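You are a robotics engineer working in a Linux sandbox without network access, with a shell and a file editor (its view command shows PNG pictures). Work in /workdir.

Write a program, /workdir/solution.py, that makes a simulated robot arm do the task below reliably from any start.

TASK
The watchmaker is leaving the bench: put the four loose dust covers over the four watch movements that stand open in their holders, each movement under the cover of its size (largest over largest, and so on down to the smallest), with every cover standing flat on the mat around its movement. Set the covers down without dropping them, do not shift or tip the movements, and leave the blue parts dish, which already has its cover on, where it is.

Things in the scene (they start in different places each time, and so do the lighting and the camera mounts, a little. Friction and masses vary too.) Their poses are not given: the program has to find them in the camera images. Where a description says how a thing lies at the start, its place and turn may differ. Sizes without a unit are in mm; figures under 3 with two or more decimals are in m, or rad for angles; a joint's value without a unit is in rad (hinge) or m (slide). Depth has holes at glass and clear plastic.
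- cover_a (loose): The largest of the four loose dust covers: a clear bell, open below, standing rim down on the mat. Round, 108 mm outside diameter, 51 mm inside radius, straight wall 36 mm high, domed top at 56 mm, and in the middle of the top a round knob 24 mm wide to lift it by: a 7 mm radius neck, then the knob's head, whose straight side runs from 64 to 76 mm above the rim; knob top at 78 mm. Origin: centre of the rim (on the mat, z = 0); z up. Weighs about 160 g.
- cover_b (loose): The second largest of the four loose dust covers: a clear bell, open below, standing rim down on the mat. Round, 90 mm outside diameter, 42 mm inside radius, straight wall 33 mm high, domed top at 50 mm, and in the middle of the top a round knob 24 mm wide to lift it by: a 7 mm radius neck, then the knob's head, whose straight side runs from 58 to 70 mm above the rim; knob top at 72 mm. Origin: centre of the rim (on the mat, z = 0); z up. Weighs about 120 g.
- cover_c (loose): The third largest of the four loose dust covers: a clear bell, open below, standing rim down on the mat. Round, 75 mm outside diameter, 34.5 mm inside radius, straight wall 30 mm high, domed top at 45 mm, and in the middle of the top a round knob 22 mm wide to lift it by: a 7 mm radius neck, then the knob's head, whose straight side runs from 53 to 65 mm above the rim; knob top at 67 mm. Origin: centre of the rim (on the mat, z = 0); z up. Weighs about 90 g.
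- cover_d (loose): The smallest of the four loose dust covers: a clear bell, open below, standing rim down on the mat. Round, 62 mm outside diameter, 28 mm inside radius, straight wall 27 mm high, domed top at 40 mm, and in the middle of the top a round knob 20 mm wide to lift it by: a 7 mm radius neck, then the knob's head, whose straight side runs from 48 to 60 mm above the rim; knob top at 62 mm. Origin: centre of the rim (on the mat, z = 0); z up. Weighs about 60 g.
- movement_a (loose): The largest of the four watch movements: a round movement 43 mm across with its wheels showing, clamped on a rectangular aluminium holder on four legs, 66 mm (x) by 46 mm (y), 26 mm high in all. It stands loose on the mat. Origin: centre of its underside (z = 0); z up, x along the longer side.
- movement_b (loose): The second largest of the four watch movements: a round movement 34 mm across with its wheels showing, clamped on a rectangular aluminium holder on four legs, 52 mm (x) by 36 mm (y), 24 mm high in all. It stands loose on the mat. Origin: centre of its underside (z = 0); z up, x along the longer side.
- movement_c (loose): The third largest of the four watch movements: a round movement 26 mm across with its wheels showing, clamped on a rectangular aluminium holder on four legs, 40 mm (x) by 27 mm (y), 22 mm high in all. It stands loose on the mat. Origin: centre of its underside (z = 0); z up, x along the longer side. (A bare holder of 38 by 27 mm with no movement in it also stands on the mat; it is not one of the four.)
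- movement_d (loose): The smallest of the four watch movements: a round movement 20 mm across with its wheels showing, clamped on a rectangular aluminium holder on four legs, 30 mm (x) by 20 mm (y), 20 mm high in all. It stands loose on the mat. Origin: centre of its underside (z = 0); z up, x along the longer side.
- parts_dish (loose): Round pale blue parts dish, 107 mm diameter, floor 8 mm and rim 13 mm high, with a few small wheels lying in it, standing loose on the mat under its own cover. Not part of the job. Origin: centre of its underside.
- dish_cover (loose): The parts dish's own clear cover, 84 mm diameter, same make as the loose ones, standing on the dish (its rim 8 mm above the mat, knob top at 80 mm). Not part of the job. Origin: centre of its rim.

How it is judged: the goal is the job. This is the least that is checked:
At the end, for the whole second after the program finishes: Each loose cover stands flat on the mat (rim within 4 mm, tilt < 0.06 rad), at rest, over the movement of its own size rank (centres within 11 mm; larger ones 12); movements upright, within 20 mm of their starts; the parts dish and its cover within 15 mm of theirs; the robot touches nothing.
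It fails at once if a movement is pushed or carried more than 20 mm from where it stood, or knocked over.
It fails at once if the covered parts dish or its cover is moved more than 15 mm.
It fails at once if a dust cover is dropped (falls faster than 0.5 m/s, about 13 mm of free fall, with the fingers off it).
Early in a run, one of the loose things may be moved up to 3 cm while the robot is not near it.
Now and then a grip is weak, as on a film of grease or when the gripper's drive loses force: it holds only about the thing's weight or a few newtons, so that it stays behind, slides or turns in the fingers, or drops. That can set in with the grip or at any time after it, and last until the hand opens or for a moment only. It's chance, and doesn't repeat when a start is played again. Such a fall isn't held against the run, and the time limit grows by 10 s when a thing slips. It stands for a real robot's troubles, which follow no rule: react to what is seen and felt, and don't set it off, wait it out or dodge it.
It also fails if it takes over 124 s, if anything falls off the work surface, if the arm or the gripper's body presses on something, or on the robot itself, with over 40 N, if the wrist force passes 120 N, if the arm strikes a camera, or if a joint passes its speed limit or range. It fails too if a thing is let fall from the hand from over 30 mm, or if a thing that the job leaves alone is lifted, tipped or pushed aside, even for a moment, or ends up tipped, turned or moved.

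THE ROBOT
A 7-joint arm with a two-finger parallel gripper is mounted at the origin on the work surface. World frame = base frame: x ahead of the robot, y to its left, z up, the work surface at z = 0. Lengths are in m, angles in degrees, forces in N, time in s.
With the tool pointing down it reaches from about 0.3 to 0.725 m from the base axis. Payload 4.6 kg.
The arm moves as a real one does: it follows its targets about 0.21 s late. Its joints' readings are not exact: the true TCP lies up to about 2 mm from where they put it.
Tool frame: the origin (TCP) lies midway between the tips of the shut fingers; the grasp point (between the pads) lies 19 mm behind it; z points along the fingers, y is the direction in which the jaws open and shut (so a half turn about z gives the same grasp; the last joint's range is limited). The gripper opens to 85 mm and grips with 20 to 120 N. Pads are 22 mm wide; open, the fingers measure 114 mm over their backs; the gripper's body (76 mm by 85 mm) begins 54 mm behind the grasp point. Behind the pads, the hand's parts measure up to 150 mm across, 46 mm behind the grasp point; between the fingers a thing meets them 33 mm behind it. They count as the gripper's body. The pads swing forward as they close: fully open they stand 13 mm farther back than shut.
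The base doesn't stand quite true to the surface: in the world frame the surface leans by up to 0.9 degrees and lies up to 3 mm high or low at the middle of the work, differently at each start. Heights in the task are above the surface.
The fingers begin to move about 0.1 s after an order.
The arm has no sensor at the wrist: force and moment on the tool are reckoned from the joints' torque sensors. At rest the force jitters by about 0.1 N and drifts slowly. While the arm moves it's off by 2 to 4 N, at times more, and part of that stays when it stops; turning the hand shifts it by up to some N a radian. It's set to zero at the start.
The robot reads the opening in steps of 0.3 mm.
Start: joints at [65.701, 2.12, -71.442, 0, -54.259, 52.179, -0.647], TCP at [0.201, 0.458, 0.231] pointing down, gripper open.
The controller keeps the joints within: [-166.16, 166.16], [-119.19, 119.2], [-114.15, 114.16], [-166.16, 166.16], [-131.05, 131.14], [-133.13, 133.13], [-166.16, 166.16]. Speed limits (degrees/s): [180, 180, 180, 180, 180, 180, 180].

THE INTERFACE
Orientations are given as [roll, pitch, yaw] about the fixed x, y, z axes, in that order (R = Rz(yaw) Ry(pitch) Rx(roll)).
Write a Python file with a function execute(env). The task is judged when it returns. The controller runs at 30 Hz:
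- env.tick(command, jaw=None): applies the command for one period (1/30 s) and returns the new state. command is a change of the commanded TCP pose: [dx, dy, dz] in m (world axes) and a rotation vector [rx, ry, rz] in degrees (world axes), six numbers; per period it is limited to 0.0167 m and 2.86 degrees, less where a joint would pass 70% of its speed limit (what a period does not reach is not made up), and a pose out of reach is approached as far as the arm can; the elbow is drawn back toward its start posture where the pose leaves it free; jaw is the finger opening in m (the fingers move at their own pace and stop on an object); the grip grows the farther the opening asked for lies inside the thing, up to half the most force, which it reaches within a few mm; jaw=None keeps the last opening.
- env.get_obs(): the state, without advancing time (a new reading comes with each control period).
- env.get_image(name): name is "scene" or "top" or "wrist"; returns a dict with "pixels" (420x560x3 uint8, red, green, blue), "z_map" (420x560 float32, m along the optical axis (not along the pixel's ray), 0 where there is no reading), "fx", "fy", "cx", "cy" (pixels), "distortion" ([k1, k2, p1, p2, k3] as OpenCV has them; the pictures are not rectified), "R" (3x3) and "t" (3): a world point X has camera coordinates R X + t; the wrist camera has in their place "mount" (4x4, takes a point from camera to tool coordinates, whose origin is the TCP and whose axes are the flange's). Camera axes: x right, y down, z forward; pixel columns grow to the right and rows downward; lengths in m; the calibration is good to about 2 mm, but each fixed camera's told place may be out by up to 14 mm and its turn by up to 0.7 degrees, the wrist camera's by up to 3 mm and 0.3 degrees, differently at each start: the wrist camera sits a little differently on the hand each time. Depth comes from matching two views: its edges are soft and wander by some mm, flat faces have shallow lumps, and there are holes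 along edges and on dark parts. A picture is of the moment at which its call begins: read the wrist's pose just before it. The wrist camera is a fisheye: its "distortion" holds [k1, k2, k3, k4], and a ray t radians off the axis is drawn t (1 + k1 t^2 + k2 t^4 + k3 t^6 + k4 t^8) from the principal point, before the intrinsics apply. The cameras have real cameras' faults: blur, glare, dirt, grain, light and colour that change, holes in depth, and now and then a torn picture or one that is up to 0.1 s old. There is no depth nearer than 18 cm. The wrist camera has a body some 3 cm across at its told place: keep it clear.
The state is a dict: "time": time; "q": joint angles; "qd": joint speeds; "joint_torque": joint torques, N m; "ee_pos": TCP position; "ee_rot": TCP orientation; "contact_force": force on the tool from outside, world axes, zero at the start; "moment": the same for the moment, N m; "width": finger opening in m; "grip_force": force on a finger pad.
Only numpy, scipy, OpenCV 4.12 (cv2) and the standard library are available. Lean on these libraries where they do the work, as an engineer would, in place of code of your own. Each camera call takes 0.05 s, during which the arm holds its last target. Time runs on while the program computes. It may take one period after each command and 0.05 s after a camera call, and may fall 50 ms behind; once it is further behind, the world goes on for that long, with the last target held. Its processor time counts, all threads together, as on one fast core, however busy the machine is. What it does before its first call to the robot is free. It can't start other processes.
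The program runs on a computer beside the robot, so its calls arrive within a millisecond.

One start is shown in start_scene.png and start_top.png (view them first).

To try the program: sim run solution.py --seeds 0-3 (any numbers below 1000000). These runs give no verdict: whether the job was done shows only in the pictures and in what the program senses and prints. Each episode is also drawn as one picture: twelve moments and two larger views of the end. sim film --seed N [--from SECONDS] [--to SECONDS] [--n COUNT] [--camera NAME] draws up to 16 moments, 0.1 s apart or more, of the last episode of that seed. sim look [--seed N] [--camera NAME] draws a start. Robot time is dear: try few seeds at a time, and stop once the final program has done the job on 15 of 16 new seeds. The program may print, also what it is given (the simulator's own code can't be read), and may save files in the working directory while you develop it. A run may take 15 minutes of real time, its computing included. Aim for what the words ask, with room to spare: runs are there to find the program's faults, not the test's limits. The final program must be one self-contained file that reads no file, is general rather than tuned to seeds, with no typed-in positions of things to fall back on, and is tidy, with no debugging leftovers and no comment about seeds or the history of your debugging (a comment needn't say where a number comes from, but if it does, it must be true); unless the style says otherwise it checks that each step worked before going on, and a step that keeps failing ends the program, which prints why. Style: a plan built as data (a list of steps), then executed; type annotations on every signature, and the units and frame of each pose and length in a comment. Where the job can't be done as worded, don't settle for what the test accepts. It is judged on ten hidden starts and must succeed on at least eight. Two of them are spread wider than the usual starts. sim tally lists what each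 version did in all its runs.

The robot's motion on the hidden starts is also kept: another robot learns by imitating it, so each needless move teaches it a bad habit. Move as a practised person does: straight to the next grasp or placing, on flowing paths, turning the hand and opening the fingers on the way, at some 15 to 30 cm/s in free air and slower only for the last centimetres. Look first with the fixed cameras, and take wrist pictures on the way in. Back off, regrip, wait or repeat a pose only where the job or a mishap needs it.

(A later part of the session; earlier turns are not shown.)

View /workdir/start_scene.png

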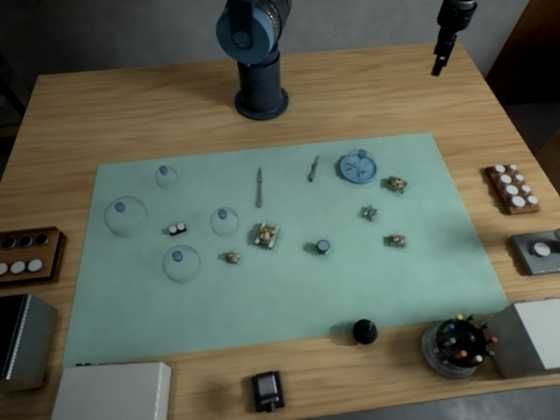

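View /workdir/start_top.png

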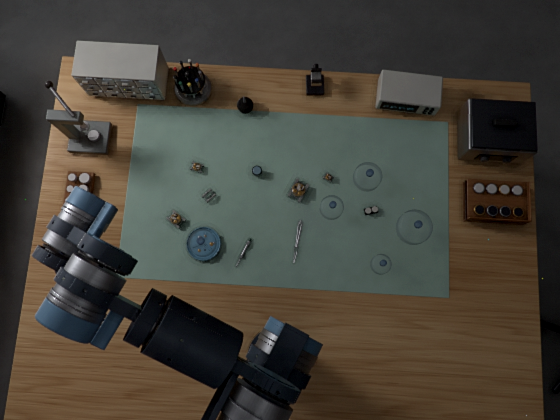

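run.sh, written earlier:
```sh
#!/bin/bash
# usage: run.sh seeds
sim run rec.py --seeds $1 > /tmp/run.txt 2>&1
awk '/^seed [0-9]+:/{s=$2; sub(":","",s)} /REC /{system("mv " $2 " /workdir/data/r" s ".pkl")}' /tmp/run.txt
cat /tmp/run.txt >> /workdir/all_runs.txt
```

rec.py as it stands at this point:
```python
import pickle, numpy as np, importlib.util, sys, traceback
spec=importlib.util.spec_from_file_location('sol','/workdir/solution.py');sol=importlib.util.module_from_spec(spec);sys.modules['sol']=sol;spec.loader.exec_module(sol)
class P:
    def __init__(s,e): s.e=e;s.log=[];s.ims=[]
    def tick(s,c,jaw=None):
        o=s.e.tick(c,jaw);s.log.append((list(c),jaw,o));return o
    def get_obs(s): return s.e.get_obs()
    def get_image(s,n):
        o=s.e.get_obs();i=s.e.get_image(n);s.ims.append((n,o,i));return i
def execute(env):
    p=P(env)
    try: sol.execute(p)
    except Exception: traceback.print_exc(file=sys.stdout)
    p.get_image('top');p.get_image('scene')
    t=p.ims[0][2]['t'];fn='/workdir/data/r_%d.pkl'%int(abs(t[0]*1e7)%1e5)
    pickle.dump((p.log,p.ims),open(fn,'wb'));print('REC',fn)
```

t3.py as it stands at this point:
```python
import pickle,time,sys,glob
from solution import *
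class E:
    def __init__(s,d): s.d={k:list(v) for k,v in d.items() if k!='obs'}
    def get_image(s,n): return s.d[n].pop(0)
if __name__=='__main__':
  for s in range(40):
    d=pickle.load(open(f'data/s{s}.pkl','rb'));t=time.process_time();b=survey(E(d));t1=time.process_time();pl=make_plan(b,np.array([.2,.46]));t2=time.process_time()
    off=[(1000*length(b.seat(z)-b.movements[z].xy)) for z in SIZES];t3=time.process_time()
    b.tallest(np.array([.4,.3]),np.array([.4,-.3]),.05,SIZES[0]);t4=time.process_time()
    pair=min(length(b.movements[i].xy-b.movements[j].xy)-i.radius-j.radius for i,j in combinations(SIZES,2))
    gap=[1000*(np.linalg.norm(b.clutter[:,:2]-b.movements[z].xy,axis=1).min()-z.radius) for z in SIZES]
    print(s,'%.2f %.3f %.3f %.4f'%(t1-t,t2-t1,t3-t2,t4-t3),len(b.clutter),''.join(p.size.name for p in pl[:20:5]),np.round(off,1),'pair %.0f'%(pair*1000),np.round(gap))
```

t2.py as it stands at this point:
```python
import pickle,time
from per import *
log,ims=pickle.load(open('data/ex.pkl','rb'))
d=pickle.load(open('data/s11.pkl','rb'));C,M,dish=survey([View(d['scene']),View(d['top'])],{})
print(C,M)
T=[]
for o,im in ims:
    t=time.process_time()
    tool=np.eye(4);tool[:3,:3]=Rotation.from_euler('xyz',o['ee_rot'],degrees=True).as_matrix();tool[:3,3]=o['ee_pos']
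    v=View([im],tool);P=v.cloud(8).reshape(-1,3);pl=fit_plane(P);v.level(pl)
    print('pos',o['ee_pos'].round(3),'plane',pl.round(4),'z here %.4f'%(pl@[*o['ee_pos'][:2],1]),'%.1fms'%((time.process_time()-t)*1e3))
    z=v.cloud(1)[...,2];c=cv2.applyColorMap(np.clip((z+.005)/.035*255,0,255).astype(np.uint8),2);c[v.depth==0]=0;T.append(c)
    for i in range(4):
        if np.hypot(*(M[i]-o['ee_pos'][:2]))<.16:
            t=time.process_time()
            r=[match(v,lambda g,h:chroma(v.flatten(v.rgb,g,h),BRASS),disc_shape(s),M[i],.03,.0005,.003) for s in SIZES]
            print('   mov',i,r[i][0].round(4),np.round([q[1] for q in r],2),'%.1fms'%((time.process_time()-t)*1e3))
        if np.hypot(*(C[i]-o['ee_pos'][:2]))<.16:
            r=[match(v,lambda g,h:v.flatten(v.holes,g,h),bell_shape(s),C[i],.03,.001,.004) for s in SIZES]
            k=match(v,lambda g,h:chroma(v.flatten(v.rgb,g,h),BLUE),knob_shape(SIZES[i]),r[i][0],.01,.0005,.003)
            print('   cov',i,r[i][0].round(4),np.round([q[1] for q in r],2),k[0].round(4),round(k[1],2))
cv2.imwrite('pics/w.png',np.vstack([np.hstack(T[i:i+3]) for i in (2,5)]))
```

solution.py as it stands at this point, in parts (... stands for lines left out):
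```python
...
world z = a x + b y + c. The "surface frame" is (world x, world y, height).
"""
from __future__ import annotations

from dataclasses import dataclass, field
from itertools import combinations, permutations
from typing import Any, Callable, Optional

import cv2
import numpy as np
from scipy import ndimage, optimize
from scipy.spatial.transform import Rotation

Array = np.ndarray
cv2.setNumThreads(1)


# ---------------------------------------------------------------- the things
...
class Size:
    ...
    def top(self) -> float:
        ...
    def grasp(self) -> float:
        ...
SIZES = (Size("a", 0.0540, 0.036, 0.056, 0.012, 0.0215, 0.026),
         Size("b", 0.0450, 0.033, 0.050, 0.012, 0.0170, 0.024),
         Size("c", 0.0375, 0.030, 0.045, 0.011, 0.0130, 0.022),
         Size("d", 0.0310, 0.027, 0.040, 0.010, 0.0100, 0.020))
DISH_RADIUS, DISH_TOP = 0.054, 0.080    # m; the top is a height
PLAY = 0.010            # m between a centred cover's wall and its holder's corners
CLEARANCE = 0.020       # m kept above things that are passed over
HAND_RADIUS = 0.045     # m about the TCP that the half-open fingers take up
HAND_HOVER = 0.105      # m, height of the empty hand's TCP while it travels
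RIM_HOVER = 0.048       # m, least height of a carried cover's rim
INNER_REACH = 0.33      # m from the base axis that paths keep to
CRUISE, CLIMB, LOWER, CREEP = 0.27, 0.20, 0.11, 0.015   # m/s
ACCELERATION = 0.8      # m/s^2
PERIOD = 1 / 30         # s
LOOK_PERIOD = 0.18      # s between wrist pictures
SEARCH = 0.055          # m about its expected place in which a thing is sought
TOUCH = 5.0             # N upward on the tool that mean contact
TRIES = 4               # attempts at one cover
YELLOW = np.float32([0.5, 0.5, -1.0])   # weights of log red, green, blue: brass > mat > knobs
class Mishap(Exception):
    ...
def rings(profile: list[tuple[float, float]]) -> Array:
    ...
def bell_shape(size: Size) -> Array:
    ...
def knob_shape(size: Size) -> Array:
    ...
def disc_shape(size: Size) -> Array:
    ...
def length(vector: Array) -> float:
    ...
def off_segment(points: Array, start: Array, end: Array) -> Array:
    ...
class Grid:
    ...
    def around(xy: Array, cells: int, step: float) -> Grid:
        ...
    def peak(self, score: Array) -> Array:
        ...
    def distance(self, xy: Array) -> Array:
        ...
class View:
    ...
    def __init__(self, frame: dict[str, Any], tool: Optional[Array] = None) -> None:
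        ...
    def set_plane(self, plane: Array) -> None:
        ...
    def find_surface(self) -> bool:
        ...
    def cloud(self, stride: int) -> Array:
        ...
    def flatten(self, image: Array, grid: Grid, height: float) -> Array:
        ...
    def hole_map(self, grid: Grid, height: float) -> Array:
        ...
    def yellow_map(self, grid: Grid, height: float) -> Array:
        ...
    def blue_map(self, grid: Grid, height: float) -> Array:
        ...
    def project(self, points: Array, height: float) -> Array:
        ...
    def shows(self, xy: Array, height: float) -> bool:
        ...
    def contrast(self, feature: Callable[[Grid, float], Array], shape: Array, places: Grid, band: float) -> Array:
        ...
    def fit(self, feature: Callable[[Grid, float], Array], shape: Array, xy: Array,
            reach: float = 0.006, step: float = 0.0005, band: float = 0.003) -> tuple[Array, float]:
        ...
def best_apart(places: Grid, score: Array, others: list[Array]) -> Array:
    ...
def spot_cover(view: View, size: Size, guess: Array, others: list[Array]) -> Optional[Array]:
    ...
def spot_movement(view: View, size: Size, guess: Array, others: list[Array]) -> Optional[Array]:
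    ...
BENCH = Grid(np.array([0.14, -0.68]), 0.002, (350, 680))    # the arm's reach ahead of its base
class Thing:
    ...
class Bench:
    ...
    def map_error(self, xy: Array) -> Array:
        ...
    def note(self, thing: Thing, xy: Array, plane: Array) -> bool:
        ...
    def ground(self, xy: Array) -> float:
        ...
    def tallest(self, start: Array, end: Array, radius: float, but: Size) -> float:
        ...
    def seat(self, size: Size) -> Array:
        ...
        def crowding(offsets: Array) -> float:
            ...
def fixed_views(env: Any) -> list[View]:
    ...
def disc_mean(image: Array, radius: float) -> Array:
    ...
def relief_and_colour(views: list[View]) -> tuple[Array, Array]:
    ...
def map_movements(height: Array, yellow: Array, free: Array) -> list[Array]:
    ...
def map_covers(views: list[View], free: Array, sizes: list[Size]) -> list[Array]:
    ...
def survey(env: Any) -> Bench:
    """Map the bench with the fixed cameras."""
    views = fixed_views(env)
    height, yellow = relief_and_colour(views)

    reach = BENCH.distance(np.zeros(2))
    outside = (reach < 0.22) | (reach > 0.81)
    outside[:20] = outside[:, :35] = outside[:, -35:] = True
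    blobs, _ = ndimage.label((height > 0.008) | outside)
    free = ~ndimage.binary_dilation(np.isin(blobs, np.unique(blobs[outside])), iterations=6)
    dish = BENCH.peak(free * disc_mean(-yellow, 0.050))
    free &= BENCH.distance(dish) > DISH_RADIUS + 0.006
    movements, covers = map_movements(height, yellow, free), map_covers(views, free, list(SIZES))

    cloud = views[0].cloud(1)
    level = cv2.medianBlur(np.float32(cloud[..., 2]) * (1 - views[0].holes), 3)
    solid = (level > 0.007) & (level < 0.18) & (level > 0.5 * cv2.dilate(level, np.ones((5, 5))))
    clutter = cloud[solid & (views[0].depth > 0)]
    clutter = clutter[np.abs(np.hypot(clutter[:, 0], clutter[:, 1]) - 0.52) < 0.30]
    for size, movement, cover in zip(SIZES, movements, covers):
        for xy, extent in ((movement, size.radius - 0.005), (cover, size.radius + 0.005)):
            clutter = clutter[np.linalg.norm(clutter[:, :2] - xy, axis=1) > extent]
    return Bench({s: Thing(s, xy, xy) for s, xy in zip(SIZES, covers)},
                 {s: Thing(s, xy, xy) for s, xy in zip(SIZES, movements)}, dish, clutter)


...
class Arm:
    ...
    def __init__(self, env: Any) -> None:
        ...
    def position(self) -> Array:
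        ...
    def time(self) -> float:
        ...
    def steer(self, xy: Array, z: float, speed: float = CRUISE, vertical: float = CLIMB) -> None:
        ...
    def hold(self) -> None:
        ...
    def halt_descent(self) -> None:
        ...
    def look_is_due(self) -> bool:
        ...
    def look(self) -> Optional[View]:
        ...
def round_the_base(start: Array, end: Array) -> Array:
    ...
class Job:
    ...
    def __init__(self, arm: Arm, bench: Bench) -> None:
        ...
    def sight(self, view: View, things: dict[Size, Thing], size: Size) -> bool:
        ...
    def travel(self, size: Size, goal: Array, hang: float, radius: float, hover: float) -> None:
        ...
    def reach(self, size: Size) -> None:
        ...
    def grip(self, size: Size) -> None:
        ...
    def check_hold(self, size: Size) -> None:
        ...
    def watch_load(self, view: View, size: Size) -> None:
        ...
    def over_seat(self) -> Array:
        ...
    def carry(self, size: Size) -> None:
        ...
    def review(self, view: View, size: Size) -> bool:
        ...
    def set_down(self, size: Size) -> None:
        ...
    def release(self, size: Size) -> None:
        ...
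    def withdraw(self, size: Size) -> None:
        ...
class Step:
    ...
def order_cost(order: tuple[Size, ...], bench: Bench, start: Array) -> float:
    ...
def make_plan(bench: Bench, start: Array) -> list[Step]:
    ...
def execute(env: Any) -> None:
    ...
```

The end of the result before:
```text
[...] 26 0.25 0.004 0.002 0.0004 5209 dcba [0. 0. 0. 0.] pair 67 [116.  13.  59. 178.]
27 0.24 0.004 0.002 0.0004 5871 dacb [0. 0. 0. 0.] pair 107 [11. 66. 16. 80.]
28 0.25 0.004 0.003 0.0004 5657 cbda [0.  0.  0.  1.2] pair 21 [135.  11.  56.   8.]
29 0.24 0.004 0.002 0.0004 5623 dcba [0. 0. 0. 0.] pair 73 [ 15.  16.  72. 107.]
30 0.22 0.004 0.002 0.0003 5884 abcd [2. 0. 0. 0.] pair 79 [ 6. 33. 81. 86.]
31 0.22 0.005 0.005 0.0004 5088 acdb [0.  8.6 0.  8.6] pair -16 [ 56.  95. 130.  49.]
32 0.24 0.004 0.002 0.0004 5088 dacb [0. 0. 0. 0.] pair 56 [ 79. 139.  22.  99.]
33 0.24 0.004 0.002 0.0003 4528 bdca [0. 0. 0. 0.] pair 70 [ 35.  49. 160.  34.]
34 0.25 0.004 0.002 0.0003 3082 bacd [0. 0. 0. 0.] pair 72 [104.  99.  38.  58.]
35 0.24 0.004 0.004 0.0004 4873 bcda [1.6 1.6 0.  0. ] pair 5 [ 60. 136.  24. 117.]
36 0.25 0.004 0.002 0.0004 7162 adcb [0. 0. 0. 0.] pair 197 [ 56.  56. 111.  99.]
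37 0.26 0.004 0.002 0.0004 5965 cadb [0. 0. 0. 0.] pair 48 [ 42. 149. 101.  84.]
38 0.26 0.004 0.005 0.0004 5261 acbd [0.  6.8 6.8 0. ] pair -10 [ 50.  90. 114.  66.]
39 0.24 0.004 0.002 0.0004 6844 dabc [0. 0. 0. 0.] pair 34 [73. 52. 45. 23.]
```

```bash
cd /workdir; python3 - <<'E'
s=open('solution.py').read()
s=s.replace("""    dish = BENCH.peak(free * disc_mean(-yellow, 0.050))
""","""    dish = BENCH.peak(free * disc_mean(-yellow, 0.050))
    dish = np.mean([view.fit(view.blue_map, rings([(DISH_RADIUS, 0.0), (DISH_RADIUS, 0.013)]), dish,
                             0.020, 0.001, 0.006)[0] for view in views], axis=0)
""")
s=s.replace("""    for size, movement, cover in zip(SIZES, movements, covers):
        for xy, extent in ((movement, size.radius - 0.005), (cover, size.radius + 0.005)):
            clutter = clutter[np.linalg.norm(clutter[:, :2] - xy, axis=1) > extent]
""","""    known = [(dish, DISH_RADIUS + 0.005)] + [(xy, s.radius - 0.005) for s, xy in zip(SIZES, movements)]
    for xy, extent in known + [(xy, s.radius + 0.005) for s, xy in zip(SIZES, covers)]:
        clutter = clutter[np.linalg.norm(clutter[:, :2] - xy, axis=1) > extent]
""")
open('solution.py','w').write(s)
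E
./run.sh 11; cat /tmp/run.txt
```

```text
seed 11: stopped at 28.26 s: the program stopped with an error, or used up its computing time (28.26 s, 0.28 s of it while the program computed)
  peaks (forces smoothed over 0.04 s; joint_speed as a share of its limit): {'wrist_N': 32.53, 'joint_speed': 0.28}
  printed:
    Traceback (most recent call last):
      File "/workdir/rec.py", line 16, in execute
        pickle.dump((p.log,p.ims),open(fn,'wb'));print('REC',fn)
        ~~~~~~~~~~~^^^^^^^^^^^^^^^^^^^^^^^^^^^^^
    OSError: [Errno 27] File too large
    SIGHT 1.51 spot_cover c [0.3585 0.247 ] -0.0066 [0.279 0.335 0.157]
    SIGHT 1.69 spot_cover c [0.358  0.2465] -0.0067 [0.302 0.3   0.138]
    SIGHT 1.88 spot_cover c [0.358  0.2465] -0.0067 [0.321 0.27  0.122]
    SIGHT 2.06 spot_cover c [0.358  0.2465] -0.0068 [0.341 0.253 0.109]
    SIGHT 2.24 spot_cover c [0.358  0.2465] -0.0069 [0.354 0.248 0.1  ]
    SIGHT 2.42 spot_cover c [0.358  0.2465] -0.0068 [0.358 0.247 0.085]
    SIGHT 2.61 spot_cover c [0.3575 0.2465] -0.0069 [0.358 0.247 0.068]
    GRIP 3.23 0.020928 19.88958440081774 0.049553171634766066
    LOAD 3.23 [-0.2  1.1] 0.17 [-0.3  2.2] 0.57
    LOAD 5.71 [0.  1.1] 0.16 [0.1 2.2] 0.57
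    SIGHT 5.71 spot_movement c [ 0.42   -0.3824] -0.0023 [ 0.412 -0.221  0.131]
    LOAD 5.89 [-0.3  1.4] 0.16 [-0.3  1.4] 0.56
    SIGHT 5.89 spot_movement c [ 0.4205 -0.3819] -0.0026 [ 0.417 -0.266  0.131]
    LOAD 6.08 [-0.2  1.4] 0.16 [-0.2  1.4] 0.57
    SIGHT 6.08 spot_movement c [ 0.42   -0.3824] -0.0029 [ 0.421 -0.309  0.131]
    LOAD 6.26 [-0.1  1.4] 0.16 [-0.1  1.4] 0.56
    SIGHT 6.26 spot_movement c [ 0.42   -0.3819] -0.003 [ 0.422 -0.345  0.123]
    LOAD 6.44 [-0.1  1.4] 0.17 [-0.1  1.4] 0.56
    SIGHT 6.44 spot_movement c [ 0.42   -0.3814] -0.0031 [ 0.421 -0.369  0.108]
    LOAD 6.62 [-0.1  1.4] 0.17 [-0.1  1.4] 0.57
    SIGHT 6.62 spot_movement c [ 0.42   -0.3819] -0.0032 [ 0.421 -0.378  0.099]
    LOAD 6.81 [-0.1  1.4] 0.16 [-0.1  1.4] 0.56
    SIGHT 6.81 spot_movement c [ 0.42   -0.3819] -0.0032 [ 0.422 -0.38   0.092]
    TOUCH 7.46 0.0003 [0. 0.] [-0.2  0. ]
    CHECK 7.92 [0.0011180339887498958] [ 1.  -0.5]
    cover c stands 1.1 mm off its movement's centre
    SIGHT 9.06 spot_cover d [ 0.3846 -0.189 ] -0.0048 [ 0.392 -0.227  0.102]
    SIGHT 9.24 spot_cover d [ 0.3846 -0.1885] -0.0046 [ 0.387 -0.203  0.101]
    SIGHT 9.43 spot_cover d [ 0.3841 -0.188 ] -0.0046 [ 0.385 -0.193  0.099]
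    SIGHT 9.61 spot_cover d [ 0.3841 -0.188 ] -0.0046 [ 0.384 -0.189  0.09 ]
    SIGHT 9.79 spot_cover d [ 0.3841 -0.188 ] -0.0045 [ 0.384 -0.188  0.074]
    GRIP 10.51 0.018966 20.717559025779337 0.04450665477890061
    LOAD 10.51 [0.2 1.6] 0.16 [-0.5  1.3] 0.56
    LOAD 11.96 [0.2 1. ] 0.15 [0.3 2. ] 0.54
    LOAD 12.14 [0.1 1. ] 0.15 [0.2 2. ] 0.55
    SIGHT 12.14 spot_movement d [ 0.6714 -0.0173] -0.0037 [ 0.58  -0.07   0.089]
    LOAD 12.32 [0.1 1. ] 0.16 [0.2 2. ] 0.56
    SIGHT 12.32 spot_movement d [ 0.6714 -0.0173] -0.0035 [ 0.616 -0.047  0.089]
    LOAD 12.51 [0. 1.] 0.16 [0.1 2. ] 0.55
    SIGHT 12.51 spot_movement d [ 0.6719 -0.0173] -0.0034 [ 0.646 -0.029  0.088]
    LOAD 12.69 [0. 1.] 0.16 [0.1 2. ] 0.56
    SIGHT 12.69 spot_movement d [ 0.6719 -0.0168] -0.0033 [ 0.664 -0.019  0.089]
    LOAD 12.88 [0. 1.] 0.16 [0. 2.] 0.56
    SIGHT 12.88 spot_movement d [ 0.6719 -0.0168] -0.0033 [ 0.67  -0.017  0.089]
    LOAD 13.06 [0. 1.] 0.16 [0. 2.] 0.56
    SIGHT 13.06 spot_movement d [ 0.6719 -0.0163] -0.0033 [ 0.672 -0.016  0.084]
    TOUCH 13.71 0.0001 [0. 0.] [-0.4 -0.2]
    CHECK 14.18 [0.0011180339887498958] [ 1.  -0.5]
    cover d stands 1.1 mm off its movement's centre
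    SIGHT 15.69 spot_cover b [0.4409 0.0214] -0.0052 [0.452 0.019 0.101]
    SIGHT 15.88 spot_cover b [0.4409 0.0214] -0.0052 [0.445 0.021 0.1  ]
    SIGHT 16.06 spot_cover b [0.4409 0.0214] -0.0052 [0.442 0.021 0.099]
    SIGHT 16.24 spot_cover b [0.4409 0.0214] -0.0052 [0.441 0.021 0.089]
    GRIP 17.02 0.022889999999999997 21.673634010280693 0.05449775458360854
    LOAD 17.02 [-0.  1.] 0.17 [-0.1  2. ] 0.58
    LOAD 17.21 [-0.  1.] 0.17 [-0.1  2. ] 0.58
    LOAD 17.39 [-0.  1.] 0.17 [-0.1  2. ] 0.58
    LOAD 17.57 [-0.  1.] 0.17 [-0.1  2. ] 0.57
    SIGHT 17.57 spot_movement b [ 0.5029 -0.1157] -0.0033 [0.441 0.022 0.081]
    LOAD 17.76 [-0.  1.] 0.17 [-0.1  2. ] 0.57
    SIGHT 17.76 spot_movement b [ 0.5034 -0.1157] -0.0033 [0.444 0.016 0.094]
    LOAD 17.94 [0. 1.] 0.17 [0. 2.] 0.57
    SIGHT 17.94 spot_movement b [ 0.5034 -0.1167] -0.0035 [ 0.453 -0.004  0.097]
    LOAD 18.12 [0.1 1. ] 0.17 [0.2 2. ] 0.56
    SIGHT 18.12 spot_movement b [ 0.5039 -0.1172] -0.0036 [ 0.468 -0.037  0.098]
    LOAD 18.31 [-0.3  1.1] 0.17 [0.3 2. ] 0.55
    SIGHT 18.31 spot_movement b [ 0.5039 -0.1172] -0.0038 [ 0.484 -0.072  0.099]
    SIGHT 18.31 spot_movement a [ 0.5384 -0.2163] -0.0025 [ 0.484 -0.072  0.099]
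    LOAD 18.49 [-0.3  1.1] 0.18 [0.4 2. ] 0.56
    SIGHT 18.49 spot_movement b [ 0.5039 -0.1172] -0.0039 [ 0.496 -0.098  0.099]
    SIGHT 18.49 spot_movement a [ 0.5384 -0.2163] -0.0026 [ 0.496 -0.098  0.099]
    LOAD 18.68 [0.2 1. ] 0.17 [0.4 2. ] 0.55
    SIGHT 18.68 spot_movement b [ 0.5039 -0.1172] -0.004 [ 0.502 -0.111  0.099]
    SIGHT 18.68 spot_movement a [ 0.5384 -0.2163] -0.0027 [ 0.502 -0.111  0.099]
    LOAD 18.86 [0.2 1. ] 0.18 [-0.5  2.2] 0.56
    SIGHT 18.86 spot_movement b [ 0.5039 -0.1172] -0.004 [ 0.504 -0.114  0.097]
    SIGHT 18.86 spot_movement a [ 0.5384 -0.2158] -0.0027 [ 0.504 -0.114  0.097]
    LOAD 19.04 [0.2 1. ] 0.17 [0.4 2. ] 0.56
    SIGHT 19.04 spot_movement b [ 0.5039 -0.1172] -0.004 [ 0.504 -0.114  0.085]
    SIGHT 19.04 spot_movement a [ 0.5384 -0.2158] -0.0027 [ 0.504 -0.114  0.085]
    TOUCH 19.49 0.003 [-0.5  1.4] [-0.5 -0.1]
    CHECK 19.93 [0.002442208412751839] [-1.   0.5]
    cover b stands 2.4 mm off its movement's centre
    SIGHT 21.41 spot_cover a [0.5951 0.2884] -0.0061 [0.558 0.162 0.099]
    SIGHT 21.59 spot_cover a [0.5946 0.2889] -0.0059 [0.566 0.207 0.099]
    SIGHT 21.77 spot_cover a [0.5946 0.2889] -0.0055 [0.575 0.248 0.099]
    SIGHT 21.96 spot_cover a [0.5946 0.2884] -0.0053 [0.586 0.279 0.1  ]
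    SIGHT 22.14 spot_cover a [0.5951 0.2884] -0.0053 [0.595 0.294 0.096]
    SIGHT 22.32 spot_cover a [0.5951 0.2889] -0.0053 [0.597 0.293 0.084]
    GRIP 22.98 0.022889999999999997 22.501139241212513 0.060673285532644325
    LOAD 22.98 [-0.4  0.9] 0.18 [-0.9  1.8] 0.57
    LOAD 25.02 [-0.4  1.1] 0.17 [-0.8  2.1] 0.4
    SIGHT 25.02 spot_movement a [ 0.5389 -0.2158] -0.0025 [ 0.557 -0.064  0.151]
    LOAD 25.21 [-0.3  1.1] 0.18 [-0.6  2.2] 0.55
    SIGHT 25.21 spot_movement a [ 0.5389 -0.2168] -0.0027 [ 0.551 -0.109  0.151]
    LOAD 25.39 [-0.2  1.1] 0.18 [-0.4  2.2] 0.55
    SIGHT 25.39 spot_movement a [ 0.5389 -0.2173] -0.0029 [ 0.547 -0.151  0.151]
    LOAD 25.57 [-0.1  1.1] 0.17 [-0.3  2.2] 0.52
    SIGHT 25.57 spot_movement a [ 0.5384 -0.2168] -0.0031 [ 0.543 -0.186  0.151]
    LOAD 25.76 [-0.1  1.1] 0.18 [-0.2  2.2] 0.5
    SIGHT 25.76 spot_movement a [ 0.5384 -0.2168] -0.0032 [ 0.54  -0.207  0.15 ]
    LOAD 25.94 [-0.6  1.3] 0.18 [-0.2  2.2] 0.49
    SIGHT 25.94 spot_movement a [ 0.5384 -0.2168] -0.0033 [ 0.539 -0.214  0.148]
    LOAD 26.12 [-0.6  1.3] 0.18 [-0.2  2.2] 0.5
    SIGHT 26.12 spot_movement a [ 0.5384 -0.2168] -0.0033 [ 0.54  -0.216  0.136]
    LOAD 26.31 [-0.6  1.3] 0.17 [-0.2  2.2] 0.5
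    SIGHT 26.31 spot_movement a [ 0.5384 -0.2168] -0.0033 [ 0.54  -0.216  0.12 ]
    LOAD 26.49 [-0.6  1.3] 0.17 [-0.2  2.2] 0.51
    SIGHT 26.49 spot_movement a [ 0.5384 -0.2168] -0.0033 [ 0.54  -0.216  0.103]
    TOUCH 27.14 0.0002 [ 0.2 -0.6] [-0.2  0.1]
    CHECK 27.61 [0.0013130266968155414] [ 0.5 -0.5]
    cover a stands 1.3 mm off its movement's centre
    all four covers are on after 28.2 s
seed 11 drawn, picture: /workdir/pics/film_42_11.png
1 run
```

View /workdir/pics/film_42_11.png

```bash
cd /workdir; ls -la data/r_*; rm -f data/r_*; python3 - <<'E'
s=open('rec.py').read()
s=s.replace("    t=p.ims[0]","""    import cv2
    for n,o,i in p.ims:
        i['pixels']=cv2.imencode('.jpg',i['pixels'],[cv2.IMWRITE_JPEG_QUALITY,96,cv2.IMWRITE_JPEG_SAMPLING_FACTOR,cv2.IMWRITE_JPEG_SAMPLING_FACTOR_444])[1];i['z_map']=cv2.imencode('.png',np.uint16(np.clip(i['z_map']*5000,0,65000)))[1]
    t=p.ims[0]""")
open('rec.py','w').write(s)
E
cat > ld.py <<'E'
import pickle,cv2,numpy as np
def load(s):
    log,ims=pickle.load(open(f'/workdir/data/r{s}.pkl','rb'))
    for n,o,i in ims:
        i['pixels']=cv2.imdecode(i['pixels'],1);i['z_map']=np.float32(cv2.imdecode(i['z_map'],-1))/5000
    return log,ims
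E
cat > t4.py <<'E'
from t3 import *
T=[]
for s in range(40):
    d=pickle.load(open(f'data/s{s}.pkl','rb'));b=survey(E(d));V=fixed_views(E(d))
    G=[];Lm=[]
    for v in V:
        rgb=v.flatten(v.rgb,BENCH,.002)
        det=np.log((rgb+np.float32(10))/(cv2.medianBlur(rgb,31)+np.float32(10)))
        G.append(cv2.GaussianBlur(det@np.float32([.7,-1,.3]),(0,0),1));Lm.append(np.abs(det.mean(2)))
    g=(G[0]+G[1])/2;l=np.minimum(*Lm)
    for z in SIZES:
        m=b.movements[z].xy
        if m[0]<.52 and abs(m[1]-.0)<.3 and m[0]-z.radius<.47:
            i,j=np.round((m-BENCH.origin)/.002).astype(int);sl=np.s_[i-45:i+45,j-45:j+45]
            t=[rgb[sl][...,::-1].copy()]+[cv2.applyColorMap(np.uint8(np.clip(x[sl],0,1)*255),2) for x in (g/.12,l/.5)]
            t=[cv2.resize(x,None,fx=2,fy=2) for x in t]
            for x in t: cv2.circle(x,(90,90),int(z.radius*1000),(255,255,255),1)
            cv2.putText(t[0],f'{s}{z.name}',(2,15),0,.5,(0,255,255));T.append(np.hstack(t))
print(len(T))
while len(T)%3:T.append(T[0]*0)
cv2.imwrite('pics/w.png',np.vstack([np.hstack(T[i:i+3]) for i in range(0,len(T),3)]))
E
python3 t4.py
```

View /workdir/pics/w.png

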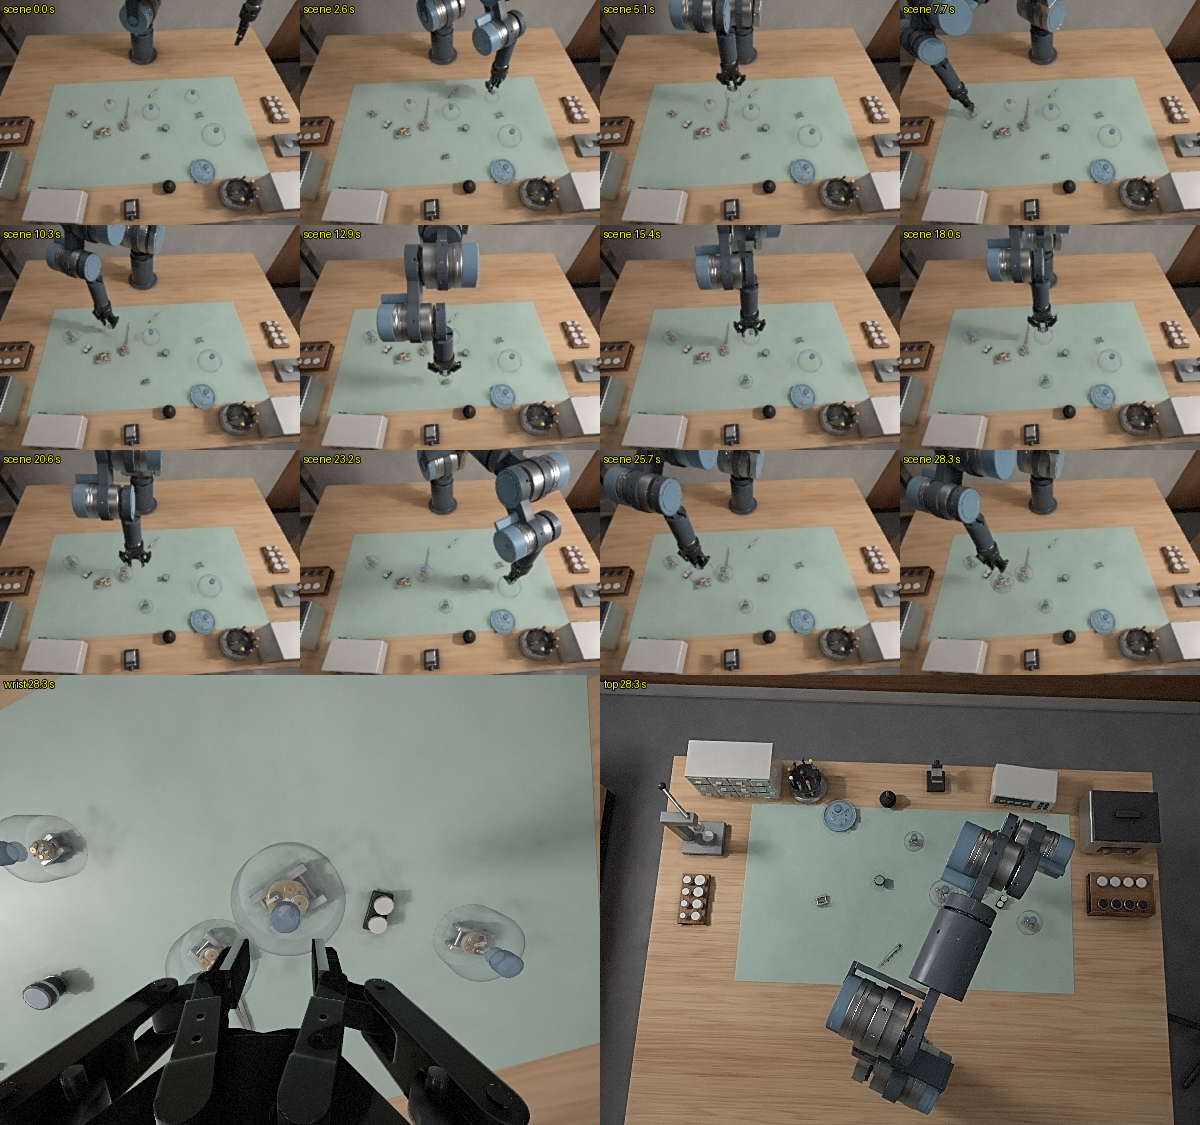

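```text
-rw-r--r-- 1 agent agent 67108864 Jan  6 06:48 data/r_23528.pkl
43
```

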